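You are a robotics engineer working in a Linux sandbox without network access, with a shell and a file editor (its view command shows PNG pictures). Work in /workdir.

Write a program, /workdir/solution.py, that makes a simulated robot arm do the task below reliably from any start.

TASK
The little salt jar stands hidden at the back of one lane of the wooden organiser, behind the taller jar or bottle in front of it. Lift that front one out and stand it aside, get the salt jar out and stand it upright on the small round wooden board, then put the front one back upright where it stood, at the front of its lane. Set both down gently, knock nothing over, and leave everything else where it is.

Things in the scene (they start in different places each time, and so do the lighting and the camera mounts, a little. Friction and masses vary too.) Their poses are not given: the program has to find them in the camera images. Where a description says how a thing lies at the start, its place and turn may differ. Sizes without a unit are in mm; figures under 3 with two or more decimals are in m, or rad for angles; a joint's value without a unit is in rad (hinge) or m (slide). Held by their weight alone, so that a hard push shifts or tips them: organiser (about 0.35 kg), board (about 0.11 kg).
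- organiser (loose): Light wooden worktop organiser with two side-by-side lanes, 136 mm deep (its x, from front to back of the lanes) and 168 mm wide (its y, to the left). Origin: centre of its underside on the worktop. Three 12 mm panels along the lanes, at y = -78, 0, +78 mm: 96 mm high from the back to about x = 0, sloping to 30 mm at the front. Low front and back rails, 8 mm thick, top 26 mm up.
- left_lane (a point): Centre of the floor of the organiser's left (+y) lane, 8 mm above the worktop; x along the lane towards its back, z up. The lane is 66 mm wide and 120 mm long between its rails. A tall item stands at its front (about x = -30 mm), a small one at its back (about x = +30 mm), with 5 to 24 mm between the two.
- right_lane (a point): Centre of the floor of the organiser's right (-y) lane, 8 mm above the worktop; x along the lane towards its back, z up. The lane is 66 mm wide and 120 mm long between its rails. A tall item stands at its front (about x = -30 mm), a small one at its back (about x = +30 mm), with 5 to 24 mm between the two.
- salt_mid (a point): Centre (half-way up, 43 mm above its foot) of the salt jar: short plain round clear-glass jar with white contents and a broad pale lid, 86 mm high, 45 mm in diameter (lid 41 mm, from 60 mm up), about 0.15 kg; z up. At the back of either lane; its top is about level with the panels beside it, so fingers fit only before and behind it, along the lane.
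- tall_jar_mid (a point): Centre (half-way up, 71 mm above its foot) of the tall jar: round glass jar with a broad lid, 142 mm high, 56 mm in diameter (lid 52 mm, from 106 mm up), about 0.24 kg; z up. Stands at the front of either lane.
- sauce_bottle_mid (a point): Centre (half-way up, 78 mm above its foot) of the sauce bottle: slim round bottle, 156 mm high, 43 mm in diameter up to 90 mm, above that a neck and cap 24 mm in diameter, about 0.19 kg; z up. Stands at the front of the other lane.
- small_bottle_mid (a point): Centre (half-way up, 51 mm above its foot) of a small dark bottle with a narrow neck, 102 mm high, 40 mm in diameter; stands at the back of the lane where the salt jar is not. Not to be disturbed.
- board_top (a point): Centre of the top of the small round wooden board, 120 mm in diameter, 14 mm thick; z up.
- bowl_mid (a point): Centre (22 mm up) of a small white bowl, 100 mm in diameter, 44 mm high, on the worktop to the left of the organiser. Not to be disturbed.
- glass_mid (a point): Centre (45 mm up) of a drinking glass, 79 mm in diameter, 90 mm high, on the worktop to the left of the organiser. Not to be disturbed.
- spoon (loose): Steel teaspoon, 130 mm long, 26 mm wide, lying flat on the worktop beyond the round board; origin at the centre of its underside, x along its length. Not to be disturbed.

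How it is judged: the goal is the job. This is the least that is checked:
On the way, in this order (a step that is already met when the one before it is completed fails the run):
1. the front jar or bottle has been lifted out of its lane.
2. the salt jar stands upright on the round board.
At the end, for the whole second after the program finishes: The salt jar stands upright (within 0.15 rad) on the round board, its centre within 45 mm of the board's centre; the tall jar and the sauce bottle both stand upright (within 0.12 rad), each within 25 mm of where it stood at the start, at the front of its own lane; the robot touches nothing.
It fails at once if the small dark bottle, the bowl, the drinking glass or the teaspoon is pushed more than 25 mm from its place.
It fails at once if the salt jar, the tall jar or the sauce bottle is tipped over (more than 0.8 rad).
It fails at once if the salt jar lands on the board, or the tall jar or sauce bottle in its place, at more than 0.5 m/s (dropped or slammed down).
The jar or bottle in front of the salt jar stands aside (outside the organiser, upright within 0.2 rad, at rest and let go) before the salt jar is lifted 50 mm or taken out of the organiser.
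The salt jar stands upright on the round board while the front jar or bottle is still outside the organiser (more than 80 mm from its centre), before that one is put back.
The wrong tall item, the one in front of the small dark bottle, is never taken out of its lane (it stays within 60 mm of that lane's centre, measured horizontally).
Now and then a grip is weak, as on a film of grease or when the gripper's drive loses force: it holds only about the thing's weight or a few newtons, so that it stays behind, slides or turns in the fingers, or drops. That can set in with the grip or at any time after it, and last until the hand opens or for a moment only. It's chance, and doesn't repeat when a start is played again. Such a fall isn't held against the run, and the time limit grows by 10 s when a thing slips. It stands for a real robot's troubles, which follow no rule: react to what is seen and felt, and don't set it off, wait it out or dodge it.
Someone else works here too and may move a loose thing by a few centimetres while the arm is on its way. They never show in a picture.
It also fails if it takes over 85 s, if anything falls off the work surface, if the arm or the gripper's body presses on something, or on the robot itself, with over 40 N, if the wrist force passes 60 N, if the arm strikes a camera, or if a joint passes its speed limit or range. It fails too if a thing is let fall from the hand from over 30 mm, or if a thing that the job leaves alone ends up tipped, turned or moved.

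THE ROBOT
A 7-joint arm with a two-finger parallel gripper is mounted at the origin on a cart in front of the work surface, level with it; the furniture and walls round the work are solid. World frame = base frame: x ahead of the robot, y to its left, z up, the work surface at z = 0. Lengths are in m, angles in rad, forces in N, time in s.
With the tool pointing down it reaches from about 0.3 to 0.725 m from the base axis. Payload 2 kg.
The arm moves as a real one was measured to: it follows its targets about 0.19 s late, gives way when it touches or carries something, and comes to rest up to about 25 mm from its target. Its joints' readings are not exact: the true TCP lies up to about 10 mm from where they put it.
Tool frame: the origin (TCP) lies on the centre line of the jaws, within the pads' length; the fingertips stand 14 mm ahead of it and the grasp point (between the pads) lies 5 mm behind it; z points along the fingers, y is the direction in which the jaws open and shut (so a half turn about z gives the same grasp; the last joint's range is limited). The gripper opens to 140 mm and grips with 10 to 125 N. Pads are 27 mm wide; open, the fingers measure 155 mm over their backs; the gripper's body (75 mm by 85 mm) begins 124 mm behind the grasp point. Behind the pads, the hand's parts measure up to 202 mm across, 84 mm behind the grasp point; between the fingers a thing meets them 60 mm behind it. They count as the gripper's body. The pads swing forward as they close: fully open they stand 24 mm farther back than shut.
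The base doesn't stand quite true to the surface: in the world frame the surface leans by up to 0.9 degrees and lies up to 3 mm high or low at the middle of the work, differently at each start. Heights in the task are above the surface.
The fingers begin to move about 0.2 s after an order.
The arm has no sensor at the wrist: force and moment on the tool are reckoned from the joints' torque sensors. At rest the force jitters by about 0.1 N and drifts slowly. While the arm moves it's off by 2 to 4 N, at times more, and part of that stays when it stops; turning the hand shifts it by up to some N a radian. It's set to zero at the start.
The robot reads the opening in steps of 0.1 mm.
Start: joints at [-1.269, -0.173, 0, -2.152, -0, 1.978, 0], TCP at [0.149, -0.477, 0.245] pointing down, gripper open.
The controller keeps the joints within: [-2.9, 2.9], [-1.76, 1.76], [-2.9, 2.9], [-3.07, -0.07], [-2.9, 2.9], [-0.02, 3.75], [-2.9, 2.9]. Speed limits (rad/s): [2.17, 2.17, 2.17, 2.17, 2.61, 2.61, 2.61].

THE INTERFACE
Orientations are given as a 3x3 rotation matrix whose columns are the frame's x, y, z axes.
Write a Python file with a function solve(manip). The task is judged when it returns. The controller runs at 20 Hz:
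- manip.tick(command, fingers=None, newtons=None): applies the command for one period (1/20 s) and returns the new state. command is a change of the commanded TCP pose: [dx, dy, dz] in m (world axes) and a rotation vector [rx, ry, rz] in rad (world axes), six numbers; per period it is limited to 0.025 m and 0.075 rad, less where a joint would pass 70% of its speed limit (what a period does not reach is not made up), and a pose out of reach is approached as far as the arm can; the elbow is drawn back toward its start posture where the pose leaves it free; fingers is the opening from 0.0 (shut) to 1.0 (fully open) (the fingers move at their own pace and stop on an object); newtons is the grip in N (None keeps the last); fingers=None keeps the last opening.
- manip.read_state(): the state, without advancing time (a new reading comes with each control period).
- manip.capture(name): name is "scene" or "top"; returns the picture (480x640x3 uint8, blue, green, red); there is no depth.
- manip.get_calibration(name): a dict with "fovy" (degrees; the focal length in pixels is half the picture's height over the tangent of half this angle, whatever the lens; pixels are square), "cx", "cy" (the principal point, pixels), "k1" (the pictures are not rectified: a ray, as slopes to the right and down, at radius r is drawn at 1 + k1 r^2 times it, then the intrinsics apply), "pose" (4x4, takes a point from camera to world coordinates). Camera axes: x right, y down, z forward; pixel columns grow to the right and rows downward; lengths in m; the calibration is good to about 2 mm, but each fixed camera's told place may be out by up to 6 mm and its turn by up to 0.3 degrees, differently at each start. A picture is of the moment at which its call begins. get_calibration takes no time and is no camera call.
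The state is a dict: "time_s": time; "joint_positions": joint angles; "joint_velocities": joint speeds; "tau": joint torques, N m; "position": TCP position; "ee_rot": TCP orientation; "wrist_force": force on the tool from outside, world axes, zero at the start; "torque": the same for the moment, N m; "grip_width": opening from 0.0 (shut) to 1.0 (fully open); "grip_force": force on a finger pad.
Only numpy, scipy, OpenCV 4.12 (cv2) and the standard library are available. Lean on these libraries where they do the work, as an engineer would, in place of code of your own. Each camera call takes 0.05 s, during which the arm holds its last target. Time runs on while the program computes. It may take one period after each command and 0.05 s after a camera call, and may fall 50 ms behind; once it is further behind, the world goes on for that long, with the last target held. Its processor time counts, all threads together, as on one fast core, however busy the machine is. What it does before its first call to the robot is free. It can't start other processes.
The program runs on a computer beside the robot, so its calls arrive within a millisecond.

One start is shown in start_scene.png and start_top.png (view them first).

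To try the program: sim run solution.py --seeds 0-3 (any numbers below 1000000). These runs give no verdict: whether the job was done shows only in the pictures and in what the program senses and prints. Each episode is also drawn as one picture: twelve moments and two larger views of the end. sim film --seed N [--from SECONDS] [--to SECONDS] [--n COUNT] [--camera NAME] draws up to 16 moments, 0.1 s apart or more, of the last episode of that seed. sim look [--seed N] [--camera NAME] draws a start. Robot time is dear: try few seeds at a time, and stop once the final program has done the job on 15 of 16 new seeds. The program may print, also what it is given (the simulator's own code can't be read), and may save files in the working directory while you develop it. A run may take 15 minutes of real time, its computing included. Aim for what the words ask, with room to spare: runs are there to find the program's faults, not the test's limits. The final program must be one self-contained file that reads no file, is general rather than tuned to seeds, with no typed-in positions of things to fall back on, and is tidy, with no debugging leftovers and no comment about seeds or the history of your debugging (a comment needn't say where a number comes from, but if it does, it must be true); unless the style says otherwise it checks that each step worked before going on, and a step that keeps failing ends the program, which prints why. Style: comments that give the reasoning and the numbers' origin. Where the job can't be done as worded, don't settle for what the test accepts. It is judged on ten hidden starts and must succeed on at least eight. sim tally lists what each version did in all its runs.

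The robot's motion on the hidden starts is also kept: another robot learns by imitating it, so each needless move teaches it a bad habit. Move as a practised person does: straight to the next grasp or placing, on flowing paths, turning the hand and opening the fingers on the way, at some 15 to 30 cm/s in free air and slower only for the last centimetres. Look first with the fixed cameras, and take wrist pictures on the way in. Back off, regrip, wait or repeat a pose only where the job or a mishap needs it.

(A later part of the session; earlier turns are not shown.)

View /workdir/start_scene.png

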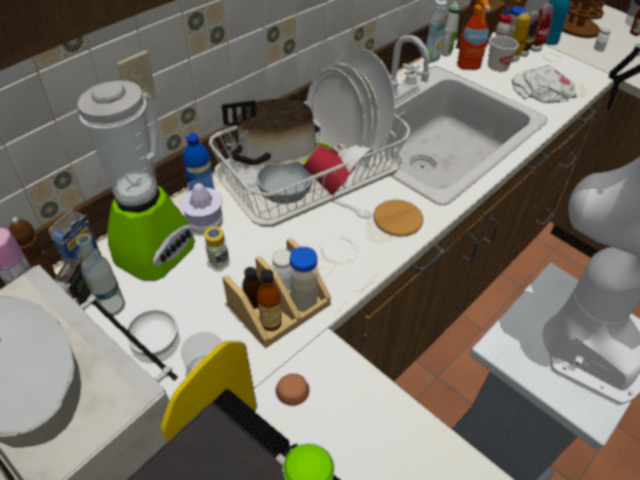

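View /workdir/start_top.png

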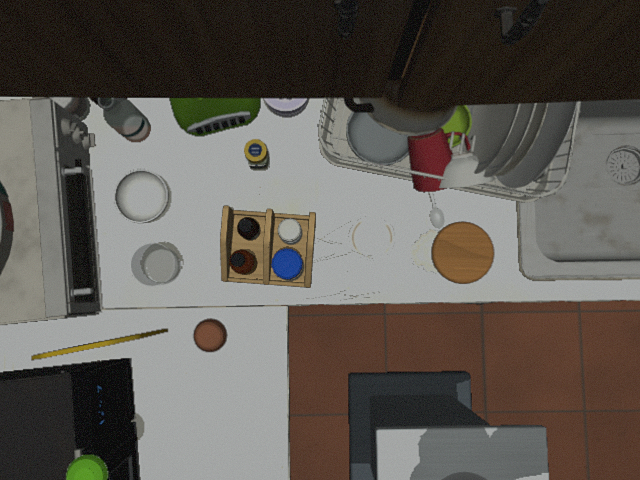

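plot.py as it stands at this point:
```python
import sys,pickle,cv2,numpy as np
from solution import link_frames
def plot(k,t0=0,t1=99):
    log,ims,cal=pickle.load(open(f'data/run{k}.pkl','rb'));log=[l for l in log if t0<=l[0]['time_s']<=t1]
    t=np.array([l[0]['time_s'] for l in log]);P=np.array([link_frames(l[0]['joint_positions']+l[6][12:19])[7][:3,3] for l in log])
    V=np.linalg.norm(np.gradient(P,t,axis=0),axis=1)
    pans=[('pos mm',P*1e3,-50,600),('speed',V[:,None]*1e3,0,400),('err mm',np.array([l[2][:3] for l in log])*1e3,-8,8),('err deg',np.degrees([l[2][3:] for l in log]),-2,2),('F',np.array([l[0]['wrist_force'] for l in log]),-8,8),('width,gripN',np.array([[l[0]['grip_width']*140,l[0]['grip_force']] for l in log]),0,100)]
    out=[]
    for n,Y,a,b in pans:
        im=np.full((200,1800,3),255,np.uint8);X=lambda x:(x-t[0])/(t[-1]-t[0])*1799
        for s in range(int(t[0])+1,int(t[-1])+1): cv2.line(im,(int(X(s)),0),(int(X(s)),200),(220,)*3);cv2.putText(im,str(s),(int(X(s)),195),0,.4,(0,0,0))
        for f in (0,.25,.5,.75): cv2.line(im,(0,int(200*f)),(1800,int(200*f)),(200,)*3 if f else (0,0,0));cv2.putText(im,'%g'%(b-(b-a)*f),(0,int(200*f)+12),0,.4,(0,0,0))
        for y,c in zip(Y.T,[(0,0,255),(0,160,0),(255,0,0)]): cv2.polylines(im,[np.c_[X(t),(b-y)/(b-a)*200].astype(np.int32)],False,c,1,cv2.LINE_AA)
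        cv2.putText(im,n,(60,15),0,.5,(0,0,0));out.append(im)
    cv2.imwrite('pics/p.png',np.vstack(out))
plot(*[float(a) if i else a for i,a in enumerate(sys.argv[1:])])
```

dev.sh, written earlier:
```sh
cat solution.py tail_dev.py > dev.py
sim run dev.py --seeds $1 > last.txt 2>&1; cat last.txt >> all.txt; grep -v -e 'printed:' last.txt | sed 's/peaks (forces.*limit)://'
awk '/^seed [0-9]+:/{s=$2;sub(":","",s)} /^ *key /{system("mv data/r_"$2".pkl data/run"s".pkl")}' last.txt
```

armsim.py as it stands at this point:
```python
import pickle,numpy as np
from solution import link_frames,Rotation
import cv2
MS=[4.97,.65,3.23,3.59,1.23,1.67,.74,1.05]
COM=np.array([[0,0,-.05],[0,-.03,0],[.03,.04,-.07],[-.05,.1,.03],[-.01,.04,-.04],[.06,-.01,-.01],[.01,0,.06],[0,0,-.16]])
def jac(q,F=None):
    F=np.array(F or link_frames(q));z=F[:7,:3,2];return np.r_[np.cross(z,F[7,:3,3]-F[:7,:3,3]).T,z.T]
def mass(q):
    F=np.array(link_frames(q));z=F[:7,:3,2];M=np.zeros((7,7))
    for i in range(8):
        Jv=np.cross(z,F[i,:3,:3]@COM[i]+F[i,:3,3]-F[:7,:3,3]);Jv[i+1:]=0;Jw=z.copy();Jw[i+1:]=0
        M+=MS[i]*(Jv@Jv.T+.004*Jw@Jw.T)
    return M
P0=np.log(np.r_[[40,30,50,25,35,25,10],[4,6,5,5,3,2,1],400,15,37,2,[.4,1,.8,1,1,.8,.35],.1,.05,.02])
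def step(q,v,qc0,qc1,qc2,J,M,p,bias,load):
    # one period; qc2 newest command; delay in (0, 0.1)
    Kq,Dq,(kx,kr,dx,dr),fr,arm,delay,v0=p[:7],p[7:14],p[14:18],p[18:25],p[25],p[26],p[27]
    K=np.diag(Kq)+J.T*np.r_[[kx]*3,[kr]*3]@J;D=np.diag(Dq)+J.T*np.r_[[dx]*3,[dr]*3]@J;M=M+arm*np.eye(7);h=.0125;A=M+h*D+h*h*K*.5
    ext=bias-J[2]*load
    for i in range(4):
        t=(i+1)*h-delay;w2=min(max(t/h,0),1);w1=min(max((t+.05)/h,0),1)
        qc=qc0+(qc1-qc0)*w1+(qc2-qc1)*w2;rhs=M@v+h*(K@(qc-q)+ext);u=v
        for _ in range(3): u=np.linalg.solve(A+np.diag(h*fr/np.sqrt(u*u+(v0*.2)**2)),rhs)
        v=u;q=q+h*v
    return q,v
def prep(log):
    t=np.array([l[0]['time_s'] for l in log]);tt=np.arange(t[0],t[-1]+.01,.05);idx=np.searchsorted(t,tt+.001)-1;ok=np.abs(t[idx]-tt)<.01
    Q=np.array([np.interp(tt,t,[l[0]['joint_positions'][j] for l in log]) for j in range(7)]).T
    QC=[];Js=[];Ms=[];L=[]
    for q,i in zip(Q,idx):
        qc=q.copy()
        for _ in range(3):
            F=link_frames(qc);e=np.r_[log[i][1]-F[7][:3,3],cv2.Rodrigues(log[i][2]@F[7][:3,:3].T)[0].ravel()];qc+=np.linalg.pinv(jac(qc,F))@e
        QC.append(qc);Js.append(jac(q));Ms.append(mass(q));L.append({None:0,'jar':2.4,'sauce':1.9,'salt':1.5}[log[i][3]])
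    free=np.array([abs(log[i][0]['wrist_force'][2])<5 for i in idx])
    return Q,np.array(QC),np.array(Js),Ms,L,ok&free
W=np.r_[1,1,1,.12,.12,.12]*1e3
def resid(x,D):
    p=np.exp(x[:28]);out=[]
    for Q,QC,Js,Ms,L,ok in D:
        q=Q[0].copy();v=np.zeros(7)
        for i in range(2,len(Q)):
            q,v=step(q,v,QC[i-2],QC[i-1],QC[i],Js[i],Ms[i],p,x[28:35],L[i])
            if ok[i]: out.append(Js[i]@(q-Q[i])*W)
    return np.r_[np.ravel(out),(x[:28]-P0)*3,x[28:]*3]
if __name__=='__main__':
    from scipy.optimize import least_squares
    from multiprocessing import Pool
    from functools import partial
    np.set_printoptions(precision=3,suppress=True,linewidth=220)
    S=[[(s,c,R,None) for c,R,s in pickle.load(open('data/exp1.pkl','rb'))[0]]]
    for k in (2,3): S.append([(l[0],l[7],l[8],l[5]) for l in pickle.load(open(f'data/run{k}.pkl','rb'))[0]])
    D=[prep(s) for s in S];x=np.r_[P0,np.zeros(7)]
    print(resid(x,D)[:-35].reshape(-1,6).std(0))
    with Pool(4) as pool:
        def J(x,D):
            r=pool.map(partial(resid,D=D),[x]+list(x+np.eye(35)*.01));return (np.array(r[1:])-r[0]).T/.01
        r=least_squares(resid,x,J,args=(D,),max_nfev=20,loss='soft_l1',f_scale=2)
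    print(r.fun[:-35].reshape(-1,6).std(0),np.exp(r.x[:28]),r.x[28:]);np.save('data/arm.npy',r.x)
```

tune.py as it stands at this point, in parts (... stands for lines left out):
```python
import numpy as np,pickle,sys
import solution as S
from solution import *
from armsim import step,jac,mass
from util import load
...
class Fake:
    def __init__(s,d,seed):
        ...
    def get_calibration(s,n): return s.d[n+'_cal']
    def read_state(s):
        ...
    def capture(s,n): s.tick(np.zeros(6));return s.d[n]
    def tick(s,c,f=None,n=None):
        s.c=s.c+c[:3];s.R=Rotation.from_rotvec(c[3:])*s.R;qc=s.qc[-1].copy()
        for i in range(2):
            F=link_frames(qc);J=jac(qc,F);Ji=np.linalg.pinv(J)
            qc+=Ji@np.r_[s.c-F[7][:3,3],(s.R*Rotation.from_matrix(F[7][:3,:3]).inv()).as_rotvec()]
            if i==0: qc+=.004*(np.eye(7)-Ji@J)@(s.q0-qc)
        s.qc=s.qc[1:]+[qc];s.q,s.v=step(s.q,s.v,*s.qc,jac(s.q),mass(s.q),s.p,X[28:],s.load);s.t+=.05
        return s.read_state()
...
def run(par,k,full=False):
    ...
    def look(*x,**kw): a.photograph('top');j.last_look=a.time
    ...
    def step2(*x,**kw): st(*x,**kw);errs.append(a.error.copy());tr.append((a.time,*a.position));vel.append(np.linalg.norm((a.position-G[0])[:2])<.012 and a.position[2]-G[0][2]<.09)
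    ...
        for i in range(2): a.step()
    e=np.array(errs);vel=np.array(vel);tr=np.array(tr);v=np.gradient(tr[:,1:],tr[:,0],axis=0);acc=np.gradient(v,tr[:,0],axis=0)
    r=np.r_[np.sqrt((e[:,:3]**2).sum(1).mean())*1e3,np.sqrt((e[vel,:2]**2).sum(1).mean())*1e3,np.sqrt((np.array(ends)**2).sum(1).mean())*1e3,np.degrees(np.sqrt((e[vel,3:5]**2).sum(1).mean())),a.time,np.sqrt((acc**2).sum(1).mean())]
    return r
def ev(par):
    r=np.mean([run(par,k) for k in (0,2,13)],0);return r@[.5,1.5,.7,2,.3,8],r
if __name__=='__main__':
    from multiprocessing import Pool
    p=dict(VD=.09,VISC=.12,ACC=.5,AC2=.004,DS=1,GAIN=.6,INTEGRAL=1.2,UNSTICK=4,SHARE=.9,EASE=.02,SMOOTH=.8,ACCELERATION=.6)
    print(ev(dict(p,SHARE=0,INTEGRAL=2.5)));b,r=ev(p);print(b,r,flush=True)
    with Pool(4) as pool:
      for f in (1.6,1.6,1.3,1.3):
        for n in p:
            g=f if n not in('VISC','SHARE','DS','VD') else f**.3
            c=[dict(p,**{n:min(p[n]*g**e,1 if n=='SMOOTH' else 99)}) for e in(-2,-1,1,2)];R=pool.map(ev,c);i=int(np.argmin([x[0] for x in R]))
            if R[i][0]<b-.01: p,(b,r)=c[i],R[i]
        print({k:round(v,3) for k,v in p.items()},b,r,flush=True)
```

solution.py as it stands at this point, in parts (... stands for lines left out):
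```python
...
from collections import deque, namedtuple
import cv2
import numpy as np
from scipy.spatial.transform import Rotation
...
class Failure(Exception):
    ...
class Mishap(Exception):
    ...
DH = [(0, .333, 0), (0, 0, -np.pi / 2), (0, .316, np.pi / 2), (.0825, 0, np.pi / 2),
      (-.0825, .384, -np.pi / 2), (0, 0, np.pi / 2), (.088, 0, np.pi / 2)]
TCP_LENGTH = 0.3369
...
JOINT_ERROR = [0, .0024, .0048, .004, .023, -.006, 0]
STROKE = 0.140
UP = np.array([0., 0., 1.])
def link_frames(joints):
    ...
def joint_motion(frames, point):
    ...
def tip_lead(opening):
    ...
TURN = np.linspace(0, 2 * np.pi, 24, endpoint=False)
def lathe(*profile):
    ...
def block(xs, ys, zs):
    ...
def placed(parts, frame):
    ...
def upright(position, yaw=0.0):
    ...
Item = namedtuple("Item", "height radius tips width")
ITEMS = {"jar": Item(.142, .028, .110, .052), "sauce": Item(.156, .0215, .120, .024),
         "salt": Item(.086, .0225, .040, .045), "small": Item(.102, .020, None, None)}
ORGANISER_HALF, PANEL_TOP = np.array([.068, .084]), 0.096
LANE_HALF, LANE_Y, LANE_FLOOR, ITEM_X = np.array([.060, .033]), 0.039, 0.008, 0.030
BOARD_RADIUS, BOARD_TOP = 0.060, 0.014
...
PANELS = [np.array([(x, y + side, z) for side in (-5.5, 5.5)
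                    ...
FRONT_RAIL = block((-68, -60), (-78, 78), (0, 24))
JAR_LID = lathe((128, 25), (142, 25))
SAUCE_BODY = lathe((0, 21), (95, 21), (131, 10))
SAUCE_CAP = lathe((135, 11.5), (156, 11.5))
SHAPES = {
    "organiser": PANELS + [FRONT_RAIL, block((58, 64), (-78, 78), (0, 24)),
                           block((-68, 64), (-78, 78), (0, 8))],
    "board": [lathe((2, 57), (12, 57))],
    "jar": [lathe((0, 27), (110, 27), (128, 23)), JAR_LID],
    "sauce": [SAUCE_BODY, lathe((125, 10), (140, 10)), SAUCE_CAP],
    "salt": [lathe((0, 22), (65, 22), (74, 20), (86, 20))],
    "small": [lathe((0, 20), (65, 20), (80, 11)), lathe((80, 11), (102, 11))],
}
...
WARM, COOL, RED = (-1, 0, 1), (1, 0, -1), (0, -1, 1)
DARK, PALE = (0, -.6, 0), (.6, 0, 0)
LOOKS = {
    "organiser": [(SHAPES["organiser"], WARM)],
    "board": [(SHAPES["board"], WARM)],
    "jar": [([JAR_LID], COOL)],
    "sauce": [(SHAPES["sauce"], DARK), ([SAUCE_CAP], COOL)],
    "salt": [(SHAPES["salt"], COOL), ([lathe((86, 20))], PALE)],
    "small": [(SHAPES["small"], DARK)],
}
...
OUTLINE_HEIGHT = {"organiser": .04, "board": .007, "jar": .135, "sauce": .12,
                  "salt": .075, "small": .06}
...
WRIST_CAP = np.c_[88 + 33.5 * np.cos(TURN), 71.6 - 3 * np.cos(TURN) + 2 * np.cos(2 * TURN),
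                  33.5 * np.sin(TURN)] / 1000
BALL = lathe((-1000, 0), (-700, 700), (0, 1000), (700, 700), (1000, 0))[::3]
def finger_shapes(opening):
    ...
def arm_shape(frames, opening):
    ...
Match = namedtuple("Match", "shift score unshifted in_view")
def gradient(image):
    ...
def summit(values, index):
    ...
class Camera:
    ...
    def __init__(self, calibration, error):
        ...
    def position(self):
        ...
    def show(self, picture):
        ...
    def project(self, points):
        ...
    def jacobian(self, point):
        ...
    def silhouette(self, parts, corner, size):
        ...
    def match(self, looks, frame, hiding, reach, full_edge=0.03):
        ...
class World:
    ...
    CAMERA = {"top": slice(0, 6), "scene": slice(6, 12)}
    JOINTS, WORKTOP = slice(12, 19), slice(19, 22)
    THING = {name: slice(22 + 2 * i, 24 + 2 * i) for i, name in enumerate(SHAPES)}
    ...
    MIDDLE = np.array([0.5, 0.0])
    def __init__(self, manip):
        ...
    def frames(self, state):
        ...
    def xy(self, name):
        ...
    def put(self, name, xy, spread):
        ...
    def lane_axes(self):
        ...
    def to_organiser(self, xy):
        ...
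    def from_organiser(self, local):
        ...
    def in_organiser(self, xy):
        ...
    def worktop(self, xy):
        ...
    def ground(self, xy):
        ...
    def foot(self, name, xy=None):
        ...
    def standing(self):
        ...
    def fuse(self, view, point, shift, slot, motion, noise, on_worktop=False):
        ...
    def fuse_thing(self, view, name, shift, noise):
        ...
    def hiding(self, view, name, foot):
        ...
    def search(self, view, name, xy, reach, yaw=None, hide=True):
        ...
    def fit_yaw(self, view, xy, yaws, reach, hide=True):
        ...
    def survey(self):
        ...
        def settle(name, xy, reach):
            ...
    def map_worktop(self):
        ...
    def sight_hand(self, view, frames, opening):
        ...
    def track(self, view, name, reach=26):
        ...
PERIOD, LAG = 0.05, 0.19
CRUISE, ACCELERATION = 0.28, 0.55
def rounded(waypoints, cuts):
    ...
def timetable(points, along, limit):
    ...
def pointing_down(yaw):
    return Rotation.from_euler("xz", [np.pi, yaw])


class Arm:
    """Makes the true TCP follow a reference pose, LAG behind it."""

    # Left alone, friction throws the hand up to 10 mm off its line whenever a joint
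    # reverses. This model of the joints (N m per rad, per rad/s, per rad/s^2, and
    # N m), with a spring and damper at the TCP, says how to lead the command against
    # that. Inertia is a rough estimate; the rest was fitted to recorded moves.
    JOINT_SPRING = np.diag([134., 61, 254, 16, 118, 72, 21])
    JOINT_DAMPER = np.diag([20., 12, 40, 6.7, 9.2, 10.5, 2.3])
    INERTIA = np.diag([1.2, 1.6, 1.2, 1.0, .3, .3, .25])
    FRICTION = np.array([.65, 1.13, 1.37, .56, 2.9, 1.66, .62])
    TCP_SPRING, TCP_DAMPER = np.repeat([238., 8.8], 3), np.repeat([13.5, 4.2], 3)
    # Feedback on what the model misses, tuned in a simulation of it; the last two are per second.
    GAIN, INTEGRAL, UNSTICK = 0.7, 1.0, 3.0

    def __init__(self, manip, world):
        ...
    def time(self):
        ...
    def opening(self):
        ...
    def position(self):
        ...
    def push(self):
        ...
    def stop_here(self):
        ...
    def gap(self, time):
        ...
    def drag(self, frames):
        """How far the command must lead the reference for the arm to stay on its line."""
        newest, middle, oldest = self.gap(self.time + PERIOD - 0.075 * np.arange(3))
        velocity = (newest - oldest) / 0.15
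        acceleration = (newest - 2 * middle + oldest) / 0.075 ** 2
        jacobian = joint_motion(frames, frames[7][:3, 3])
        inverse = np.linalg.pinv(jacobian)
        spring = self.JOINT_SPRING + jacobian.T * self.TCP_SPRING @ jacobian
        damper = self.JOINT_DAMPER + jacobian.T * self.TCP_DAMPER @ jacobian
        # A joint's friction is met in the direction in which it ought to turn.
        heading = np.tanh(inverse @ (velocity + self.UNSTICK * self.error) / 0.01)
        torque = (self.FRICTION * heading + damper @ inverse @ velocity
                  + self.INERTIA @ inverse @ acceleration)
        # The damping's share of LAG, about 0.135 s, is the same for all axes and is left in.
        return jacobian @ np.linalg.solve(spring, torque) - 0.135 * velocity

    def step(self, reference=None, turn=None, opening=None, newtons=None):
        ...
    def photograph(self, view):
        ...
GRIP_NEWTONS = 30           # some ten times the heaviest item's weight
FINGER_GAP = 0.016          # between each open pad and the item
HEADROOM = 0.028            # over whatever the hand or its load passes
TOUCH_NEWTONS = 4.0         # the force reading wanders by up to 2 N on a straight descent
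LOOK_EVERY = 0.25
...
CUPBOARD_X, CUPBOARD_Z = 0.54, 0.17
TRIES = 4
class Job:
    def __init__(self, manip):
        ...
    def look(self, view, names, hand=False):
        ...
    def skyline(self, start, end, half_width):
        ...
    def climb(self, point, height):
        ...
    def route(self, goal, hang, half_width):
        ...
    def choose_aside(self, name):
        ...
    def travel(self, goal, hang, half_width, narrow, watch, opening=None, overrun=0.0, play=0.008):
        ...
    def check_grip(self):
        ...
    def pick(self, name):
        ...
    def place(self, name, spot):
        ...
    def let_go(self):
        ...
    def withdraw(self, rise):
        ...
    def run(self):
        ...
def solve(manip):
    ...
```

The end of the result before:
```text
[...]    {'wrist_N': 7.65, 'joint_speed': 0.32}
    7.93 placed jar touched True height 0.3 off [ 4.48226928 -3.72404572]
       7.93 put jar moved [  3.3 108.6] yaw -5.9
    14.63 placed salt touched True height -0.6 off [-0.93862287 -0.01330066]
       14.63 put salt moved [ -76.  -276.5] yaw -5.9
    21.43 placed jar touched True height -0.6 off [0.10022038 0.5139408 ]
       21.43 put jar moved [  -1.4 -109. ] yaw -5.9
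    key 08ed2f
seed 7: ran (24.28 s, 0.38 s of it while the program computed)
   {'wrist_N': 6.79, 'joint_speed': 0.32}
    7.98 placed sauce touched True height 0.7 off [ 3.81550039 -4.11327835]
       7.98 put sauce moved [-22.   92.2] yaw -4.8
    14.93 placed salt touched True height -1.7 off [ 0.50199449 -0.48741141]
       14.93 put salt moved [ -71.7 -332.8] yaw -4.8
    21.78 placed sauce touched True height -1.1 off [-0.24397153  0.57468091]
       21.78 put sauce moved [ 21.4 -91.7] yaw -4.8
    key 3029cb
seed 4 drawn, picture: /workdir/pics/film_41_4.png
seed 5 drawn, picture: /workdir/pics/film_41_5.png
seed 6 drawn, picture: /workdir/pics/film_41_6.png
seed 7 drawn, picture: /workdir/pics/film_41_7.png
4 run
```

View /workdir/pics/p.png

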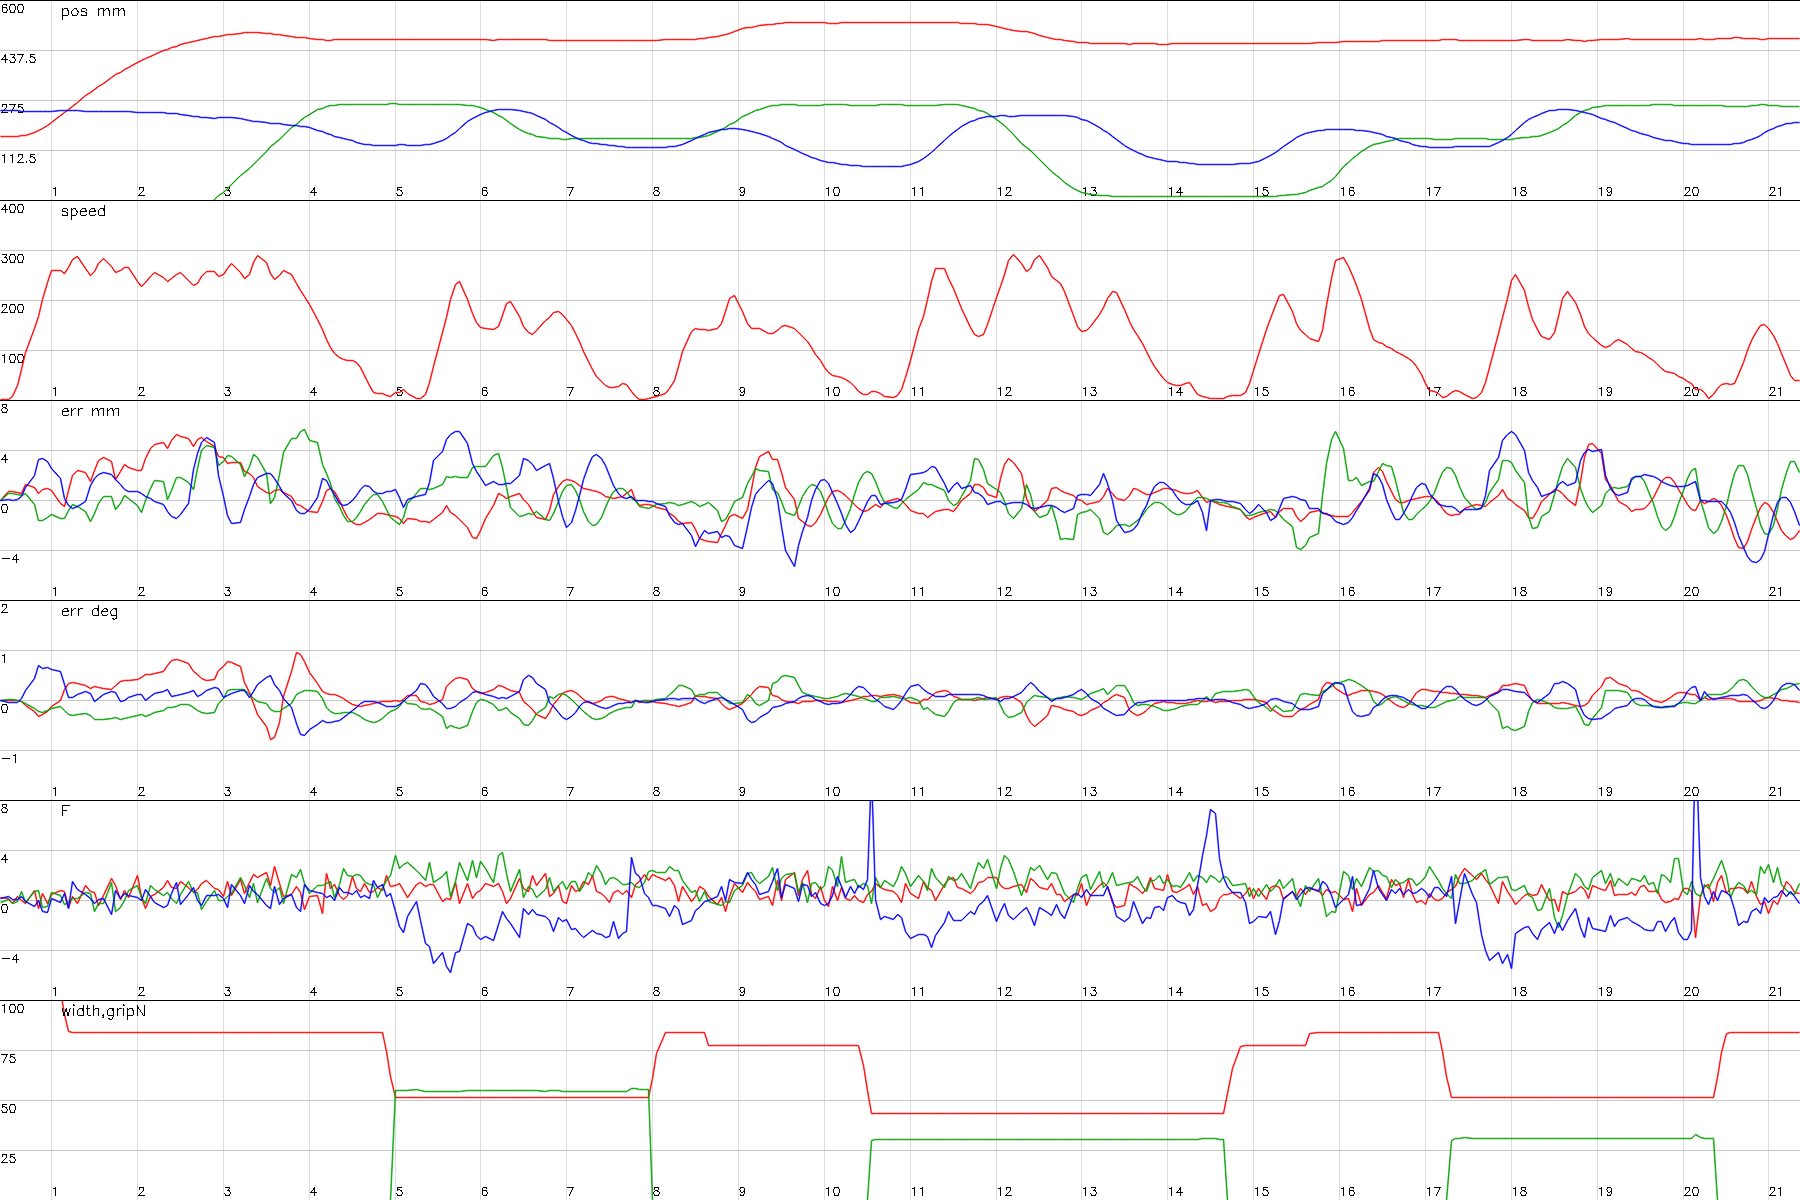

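```bash
cd /workdir; python3 plot.py 5; sed -i 's/for k in (2,3): S.append/for k in (2,4,5,6): S.append/; s/x=np.r_\[P0,np.zeros(7)\]/x=np.load("data\/arm.npy")/; s/max_nfev=20/max_nfev=12/' armsim.py; OPENBLAS_NUM_THREADS=1 timeout 2500 python3 armsim.py; python3 - <<'E'
import pickle,numpy as np
np.set_printoptions(precision=2,suppress=True,linewidth=220)
log=pickle.load(open('data/run5.pkl','rb'))[0]
for l in log[::14]: print('%.1f'%l[0]['time_s'],l[0]['joint_positions'],l[0]['joint_velocities'],l[3][:3]*1e3)
E
```

View /workdir/pics/p.png

```text
[1.193 1.046 1.219 0.36  0.585 0.476]
[1.144 0.969 1.205 0.366 0.582 0.508] [164.504  72.154 321.118  23.319 176.083  84.416  33.569  24.623  14.448  50.282   8.927  11.887  12.276   3.487 256.519  10.049  10.598   5.548   0.814   1.297   1.401   0.668   4.436   1.977   0.932   0.386   0.079
   0.004] [-0.522  1.451 -0.138 -0.636 -2.412 -1.816  0.307]
0.6 [-1.27 -0.17  0.   -2.15 -0.    1.98 -0.  ] [-0.  0. -0.  0.  0.  0.  0.] [0. 0. 0.]
1.4 [-1.16 -0.27  0.14 -2.26  0.03  1.99  0.25] [ 0.25 -0.11  0.31 -0.11  0.12  0.01  0.57] [ 0.41 -0.46  0.79]
2.2 [-0.92 -0.29  0.37 -2.27  0.09  2.01  0.73] [ 0.28  0.    0.23 -0.    0.06  0.04  0.54] [ 2.37 -0.79  1.68]
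3.1 [-0.63 -0.25  0.53 -2.24  0.11  2.03  1.2 ] [ 0.34  0.    0.16  0.03 -0.    0.02  0.52] [5.02 0.71 2.4 ]
4.0 [-0.32 -0.13  0.68 -2.16  0.06  2.06  1.72] [ 0.43  0.21  0.15  0.16 -0.24  0.01  0.68] [6.13 2.49 2.69]
4.7 [-0.08  0.05  0.65 -2.13 -0.05  2.17  2.01] [ 0.23  0.14 -0.24 -0.09 -0.07  0.2   0.06] [5.94 4.44 2.64]
5.4 [ 0.06  0.07  0.5  -2.16 -0.07  2.22  2.02] [ 0.15 -0.01 -0.19 -0.01  0.03 -0.01  0.  ] [5.   3.82 3.16]
6.2 [ 0.17 -0.02  0.39 -2.01 -0.01  1.99  1.98] [ 0.15 -0.   -0.04  0.36 -0.01 -0.37  0.04] [3.47 4.32 4.34]
7.1 [ 0.38  0.19  0.37 -1.8  -0.11  1.98  2.2 ] [ 0.13  0.15 -0.1  -0.18 -0.06  0.34  0.08] [4.03 4.89 5.09]
7.8 [ 0.46  0.27  0.28 -1.89 -0.12  2.15  2.2 ] [ 0.08  0.   -0.12 -0.05 -0.    0.08 -0.  ] [3.72 4.84 5.87]
8.6 [ 0.5   0.27  0.22 -1.89 -0.09  2.16  2.18] [ 0.07 -0.05 -0.05  0.12  0.06 -0.18 -0.  ] [2.69 5.24 5.76]
9.4 [ 0.47  0.17  0.1  -1.89 -0.04  2.07  2.  ] [-0.11  0.   -0.13 -0.19  0.    0.23 -0.25] [2.12 4.69 4.82]
10.2 [ 0.46  0.29  0.07 -2.01 -0.05  2.3   1.97] [ 0.03  0.11 -0.02 -0.06 -0.01  0.16  0.  ] [2.23 4.67 4.14]
10.9 [ 0.47  0.33  0.06 -2.02 -0.05  2.35  1.97] [ 0.02  0.01 -0.   -0.    0.01 -0.01  0.  ] [2.46 4.73 3.91]
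11.8 [ 0.48  0.2   0.05 -1.93 -0.03  2.13  1.96] [ 0.01 -0.31 -0.    0.24  0.02 -0.5  -0.  ] [2.2  5.06 5.11]
12.6 [ 0.41 -0.08 -0.05 -2.09 -0.02  2.02  1.78] [-0.24 -0.44 -0.22 -0.5  -0.    0.11 -0.43] [3.1  5.83 5.67]
13.4 [ 0.22 -0.29 -0.22 -2.33 -0.09  2.05  1.46] [-0.18 -0.01 -0.08 -0.25 -0.06  0.24 -0.23] [3.44 4.91 5.4 ]
14.2 [ 0.18 -0.11 -0.23 -2.51 -0.06  2.41  1.4 ] [-0.05  0.19  0.03 -0.07  0.04  0.23 -0.04] [4.09 3.66 5.3 ]
14.9 [ 0.13 -0.04 -0.19 -2.53 -0.04  2.49  1.38] [-0.06  0.04  0.06  0.01  0.03  0.01 -0.01] [4.74 3.36 5.56]
15.7 [ 0.09 -0.12 -0.14 -2.51 -0.04  2.39  1.38] [-0.05 -0.36  0.06  0.2  -0.04 -0.6   0.01] [4.04 2.84 4.94]
16.6 [ 0.12 -0.26  0.01 -2.37 -0.02  2.12  1.55] [0.23 0.12 0.3  0.1  0.07 0.   0.44] [3.29 2.28 4.14]
17.4 [ 0.35  0.02  0.23 -2.06 -0.03  2.08  1.99] [ 0.34  0.5   0.14  0.58 -0.18 -0.1   0.52] [2.55 4.1  3.17]
18.1 [ 0.49  0.25  0.24 -1.88 -0.1   2.13  2.18] [ 0.07  0.16 -0.1  -0.   -0.    0.15 -0.  ] [3.69 5.52 3.13]
18.9 [ 0.53  0.27  0.19 -1.9  -0.09  2.17  2.18] [ 0.03  0.   -0.08 -0.02  0.03  0.   -0.03] [2.88 5.13 3.58]
19.7 [ 0.56  0.18  0.15 -1.77 -0.05  1.95  2.14] [ 0.   -0.25 -0.06  0.06  0.05 -0.3  -0.08] [1.87 5.3  4.94]
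20.6 [ 0.53 -0.02  0.04 -2.04 -0.02  2.03  1.99] [ 0.   -0.    0.01 -0.3   0.    0.28 -0.03] [1.9  5.54 5.33]
21.3 [ 0.53  0.04  0.04 -2.15 -0.03  2.2   1.99] [-0.    0.05 -0.   -0.07 -0.    0.12 -0.  ] [2.31 5.3  5.65]
22.0 [ 0.53  0.06  0.04 -2.17 -0.03  2.23  1.99] [-0.  0.  0. -0.  0. -0. -0.] [2.62 5.17 5.74]
22.7 [ 0.53  0.    0.03 -2.1  -0.03  2.11  1.99] [ 0.01 -0.16 -0.01  0.15 -0.   -0.28  0.  ] [1.83 4.88 4.69]
```

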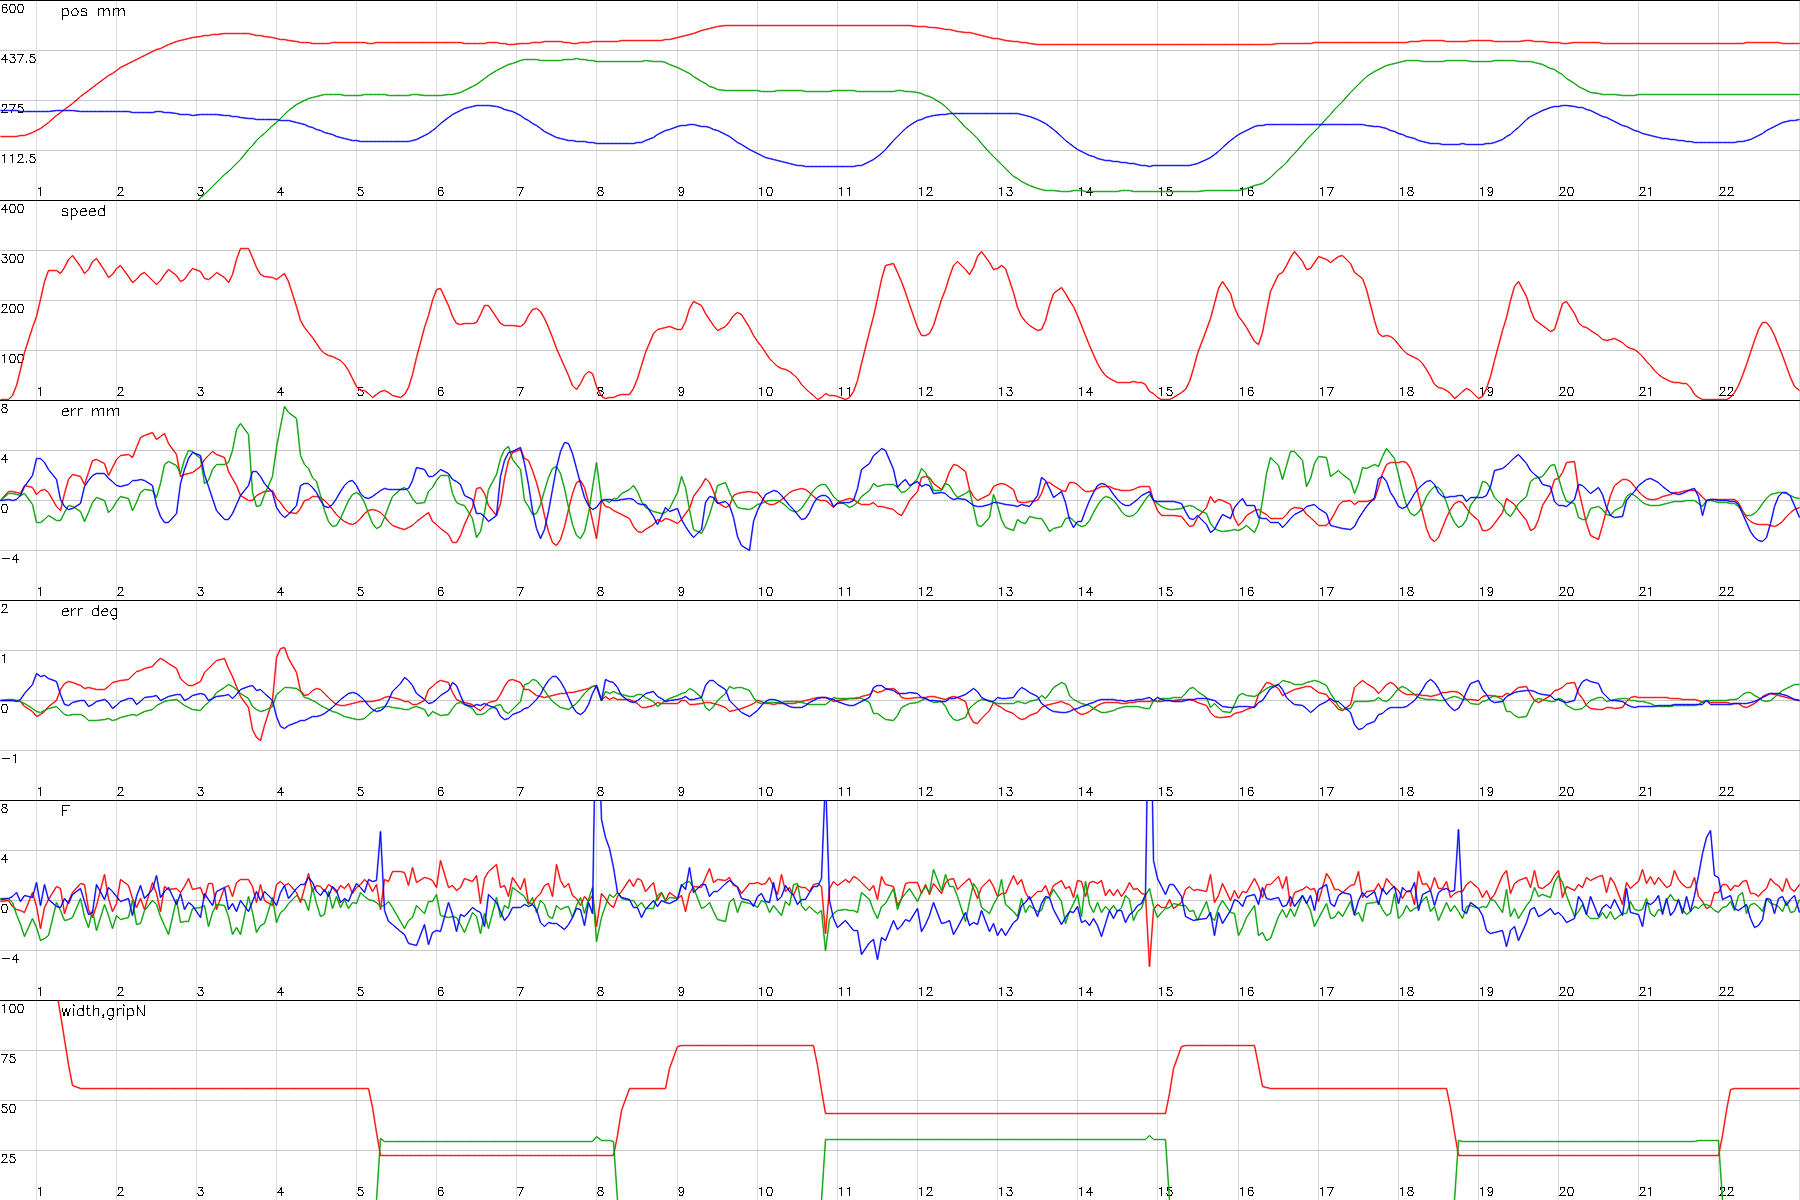

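```bash
cd /workdir; python3 - <<'E'
s=open('solution.py').read()
s=s.replace('''        # A joint's friction is met in the direction in which it ought to turn.
        heading = np.tanh(inverse @ (velocity + self.UNSTICK * self.error) / 0.01)
''','''        # A joint's friction is met in the direction in which it ought to turn,
        # the elbow's own drift included.
        elbow = (np.eye(7) - inverse @ jacobian) @ self.state["joint_velocities"]
        heading = np.tanh((inverse @ (velocity + self.UNSTICK * self.error) + elbow) / self.EASE)
''').replace("0.7, 1.0, 3.0\n","0.7, 1.0, 3.0\n    EASE = 0.01\n")
open('solution.py','w').write(s)
t=open('tune.py').read()
t=t.replace("qc+=.004*(np.eye(7)-Ji@J)@(s.q0-qc)","qc+=.045*(np.eye(7)-Ji@J)@((s.q0-qc)*[0,0,1,0,0,0,0])")
t=t[:t.index("if __name__")]+'''if __name__=='__main__':
    from multiprocessing import Pool
    c=[dict(GAIN=g,UNSTICK=u,INTEGRAL=i,EASE=e) for g in (.2,.4,.7) for u in (0,1.5,3) for i in (.8,1.5) for e in (.01,.025)]
    with Pool(4) as pool:
        for p,r in zip(c,pool.map(ev,c)): print(p,'%.2f'%r[0],r[1])
'''
open('tune.py','w').write(t)
E
OPENBLAS_NUM_THREADS=1 python3 tune.py | sort -k9 -n | head -24
```

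```text
{'GAIN': 0.7, 'UNSTICK': 3, 'INTEGRAL': 0.8, 'EASE': 0.01} 15.66 [ 3.52  1.93  1.31  0.23 21.55  0.4 ]
{'GAIN': 0.7, 'UNSTICK': 3, 'INTEGRAL': 0.8, 'EASE': 0.025} 15.67 [ 3.54  1.9   1.31  0.24 21.55  0.4 ]
{'GAIN': 0.7, 'UNSTICK': 1.5, 'INTEGRAL': 0.8, 'EASE': 0.01} 15.73 [ 3.54  1.95  1.35  0.23 21.55  0.4 ]
{'GAIN': 0.7, 'UNSTICK': 1.5, 'INTEGRAL': 0.8, 'EASE': 0.025} 15.80 [ 3.56  1.93  1.39  0.25 21.55  0.4 ]
{'GAIN': 0.7, 'UNSTICK': 3, 'INTEGRAL': 1.5, 'EASE': 0.01} 15.83 [ 3.36  2.07  1.32  0.23 21.55  0.4 ]
{'GAIN': 0.7, 'UNSTICK': 1.5, 'INTEGRAL': 1.5, 'EASE': 0.01} 15.91 [ 3.39  2.1   1.35  0.24 21.55  0.4 ]
{'GAIN': 0.7, 'UNSTICK': 3, 'INTEGRAL': 1.5, 'EASE': 0.025} 15.93 [ 3.39  2.08  1.34  0.24 21.55  0.4 ]
{'GAIN': 0.7, 'UNSTICK': 0, 'INTEGRAL': 0.8, 'EASE': 0.01} 15.98 [ 3.59  1.99  1.53  0.25 21.53  0.4 ]
{'GAIN': 0.7, 'UNSTICK': 1.5, 'INTEGRAL': 1.5, 'EASE': 0.025} 16.08 [ 3.42  2.11  1.43  0.26 21.55  0.4 ]
{'GAIN': 0.7, 'UNSTICK': 0, 'INTEGRAL': 0.8, 'EASE': 0.025} 16.18 [ 3.62  2.01  1.6   0.29 21.57  0.4 ]
{'GAIN': 0.7, 'UNSTICK': 0, 'INTEGRAL': 1.5, 'EASE': 0.01} 16.25 [ 3.44  2.17  1.6   0.26 21.53  0.4 ]
{'GAIN': 0.4, 'UNSTICK': 3, 'INTEGRAL': 0.8, 'EASE': 0.01} 16.51 [ 3.94  2.25  1.52  0.26 21.55  0.39]
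{'GAIN': 0.7, 'UNSTICK': 0, 'INTEGRAL': 1.5, 'EASE': 0.025} 16.56 [ 3.49  2.22  1.77  0.29 21.53  0.4 ]
{'GAIN': 0.4, 'UNSTICK': 3, 'INTEGRAL': 0.8, 'EASE': 0.025} 16.59 [ 3.96  2.23  1.61  0.27 21.55  0.39]
{'GAIN': 0.4, 'UNSTICK': 3, 'INTEGRAL': 1.5, 'EASE': 0.01} 16.61 [ 3.74  2.38  1.49  0.27 21.57  0.39]
{'GAIN': 0.4, 'UNSTICK': 1.5, 'INTEGRAL': 0.8, 'EASE': 0.01} 16.70 [ 3.98  2.3   1.64  0.27 21.57  0.39]
{'GAIN': 0.4, 'UNSTICK': 3, 'INTEGRAL': 1.5, 'EASE': 0.025} 16.83 [ 3.77  2.4   1.65  0.28 21.57  0.39]
{'GAIN': 0.4, 'UNSTICK': 1.5, 'INTEGRAL': 1.5, 'EASE': 0.01} 16.86 [ 3.77  2.45  1.66  0.28 21.57  0.39]
{'GAIN': 0.4, 'UNSTICK': 1.5, 'INTEGRAL': 0.8, 'EASE': 0.025} 16.88 [ 4.    2.3   1.8   0.29 21.57  0.39]
{'GAIN': 0.4, 'UNSTICK': 0, 'INTEGRAL': 0.8, 'EASE': 0.01} 17.13 [ 4.05  2.39  1.94  0.3  21.57  0.39]
{'GAIN': 0.4, 'UNSTICK': 1.5, 'INTEGRAL': 1.5, 'EASE': 0.025} 17.14 [ 3.82  2.48  1.87  0.3  21.57  0.39]
{'GAIN': 0.4, 'UNSTICK': 0, 'INTEGRAL': 1.5, 'EASE': 0.01} 17.42 [ 3.85  2.56  2.08  0.31 21.57  0.39]
{'GAIN': 0.4, 'UNSTICK': 0, 'INTEGRAL': 0.8, 'EASE': 0.025} 17.52 [ 4.11  2.47  2.12  0.36 21.57  0.39]
{'GAIN': 0.2, 'UNSTICK': 3, 'INTEGRAL': 0.8, 'EASE': 0.01} 17.56 [ 4.36  2.6   1.88  0.3  21.58  0.38]
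```

```bash
cd /workdir; python3 - <<'E'
s=open('solution.py').read()
s=s.replace("0.7, 1.0, 3.0\n    EASE = 0.01\n","0.45, 1.2, 1.5\n").replace("/ self.EASE)","/ 0.015)").replace("tuned in a simulation of it; the last two are per second.","kept low: 0.7 already rang at 2 Hz. The last two are per second.")
open('solution.py','w').write(s)
E
bash dev.sh 8-17 | grep -v -e drawn -e key; python3 plot.py 8
```

View /workdir/pics/p.png

```text
seed 8: ran (25.68 s, 0.48 s of it while the program computed)
   {'wrist_N': 6.5, 'joint_speed': 0.39}; upsets: ['board was moved 16 mm at 14.2 s']
    8.28 placed jar touched True height 0.1 off [ 0.49819369 -1.06589626]
       8.28 put jar moved [ 53.9 112.4] yaw -1.7
       14.28 put board moved [ 9.8 11.7] yaw -1.7
    15.47 placed salt touched True height -0.7 off [0.95372084 0.09107849]
       15.47 put salt moved [ -67.9 -378.7] yaw -1.7
    23.07 placed jar touched True height -0.5 off [-0.3447541   1.18239592]
       23.07 put jar moved [ -48.1 -112.6] yaw -1.7
seed 9: ran (13.32 s, 0.42 s of it while the program computed)
   {'wrist_N': 5.19, 'joint_speed': 0.33}
    7.97 placed sauce touched True height 0.1 off [-0.26615595  0.65540614]
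       7.97 put sauce moved [-14.4 -97.3] yaw 2.5
    11.62 Stopped: the salt slipped out of the fingers
seed 10: ran (24.97 s, 0.47 s of it while the program computed)
   {'wrist_N': 6.98, 'joint_speed': 0.29}
    8.38 placed jar touched True height 1.1 off [0.94400193 0.06244056]
       8.38 put jar moved [-10.3 197. ] yaw -1.1
    14.73 placed salt touched True height -0.8 off [-0.45325441 -0.05457368]
       14.73 put salt moved [ -64.8 -184. ] yaw -1.1
    22.38 placed jar touched True height -1.4 off [ 0.07875816 -0.94037709]
       22.38 put jar moved [  15.8 -197.1] yaw -1.1
seed 11: ran (25.39 s, 0.54 s of it while the program computed)
   {'wrist_N': 7.0, 'joint_speed': 0.32}
    8.43 placed jar touched True height -0.7 off [-0.476175   -0.17341341]
       8.43 put jar moved [-143.2   50. ] yaw -11.1
    15.62 placed salt touched True height -0.7 off [-0.41230479 -0.22206379]
       15.62 put salt moved [ -49.  -338.2] yaw -11.1
    22.77 placed jar touched True height 0.4 off [0.55920855 0.52335928]
       22.77 put jar moved [151.9 -53.6] yaw -11.1
seed 12: ran (24.57 s, 0.47 s of it while the program computed)
   {'wrist_N': 6.5, 'joint_speed': 0.26}
    8.18 placed jar touched True height -0.5 off [ 1.29719036 -0.91326289]
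       8.18 put jar moved [ 11.7 123.4] yaw 11.9
    15.03 placed salt touched True height 0.6 off [ 0.68651442 -0.44539601]
       15.03 put salt moved [ -12.6 -320.2] yaw 11.9
    21.98 placed jar touched True height -0.1 off [-1.12704293  0.75546245]
       21.98 put jar moved [  -6.5 -123.9] yaw 11.9
seed 13: ran (24.85 s, 0.7 s of it while the program computed)
   {'wrist_N': 6.23, 'joint_speed': 0.26}; upsets: ['board was moved 32 mm at 2.5 s']
       2.59 put board moved [-7.1 31.5] yaw 19.7
    8.44 placed sauce touched True height 1.1 off [0.00316966 0.24144873]
       8.44 put sauce moved [-106.6   50.2] yaw 19.7
    15.44 placed salt touched True height 4.4 off [-0.14799745  0.24090786]
       15.44 put salt moved [ -19.5 -381. ] yaw 19.7
    22.24 placed sauce touched True height -1.1 off [-0.40895583  0.09138729]
       22.24 put sauce moved [106.2 -50.4] yaw 19.7
seed 14: ran (23.24 s, 0.54 s of it while the program computed)
   {'wrist_N': 6.74, 'joint_speed': 0.42}
    7.88 placed sauce touched True height -0.5 off [-0.77234115  0.2291422 ]
       7.88 put sauce moved [-67.2 -93.7] yaw 8.5
    14.68 placed salt touched True height -0.5 off [-0.29822146 -0.41844957]
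       14.68 put salt moved [ -76.3 -265.4] yaw 8.5
    20.63 placed sauce touched True height 0.3 off [0.70172105 0.21510099]
       20.63 put sauce moved [67.6 93.6] yaw 8.5
seed 15: ran (24.88 s, 0.53 s of it while the program computed)
   {'wrist_N': 7.68, 'joint_speed': 0.3}
    8.23 placed sauce touched True height 0.6 off [ 1.25076532 -0.40647914]
       8.23 put sauce moved [-32.5 107.7] yaw -1.7
    15.33 placed salt touched True height -3.6 off [ 0.31549544 -0.12820652]
       15.33 put salt moved [ -71.6 -349.9] yaw -1.7
    22.38 placed sauce touched True height -1.1 off [-0.53454185  1.03026921]
       22.38 put sauce moved [  32.3 -108.4] yaw -1.7
seed 16: ran (22.98 s, 0.63 s of it while the program computed)
   {'wrist_N': 6.31, 'joint_speed': 0.38}; upsets: ['board was moved 20 mm at 2.5 s']
       2.73 put board moved [19.5 -4.1] yaw -6.7
    7.78 placed sauce touched True height 0.4 off [-0.89632376  0.36185233]
       7.78 put sauce moved [-59.6 -95.7] yaw -6.7
    14.53 placed salt touched True height 0.6 off [-0.30822836 -0.52272652]
       14.53 put salt moved [ -70.2 -269.5] yaw -6.7
    20.43 placed sauce touched True height -0.3 off [ 0.0801148  -0.28994892]
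       20.43 put sauce moved [59.4 95.6] yaw -6.7
seed 17: ran (24.52 s, 0.52 s of it while the program computed)
   {'wrist_N': 7.96, 'joint_speed': 0.33}
    8.12 placed sauce touched True height 1.4 off [ 0.52623929 -0.05022795]
       8.12 put sauce moved [ 20.1 108. ] yaw -11.4
    15.12 placed salt touched True height -4.5 off [0.91517148 0.09286065]
       15.12 put salt moved [ -61.2 -302.2] yaw -11.4
    22.02 placed sauce touched True height -1.8 off [-0.41347816  1.12530637]
       22.02 put sauce moved [ -20.5 -107.5] yaw -11.4
10 run
```

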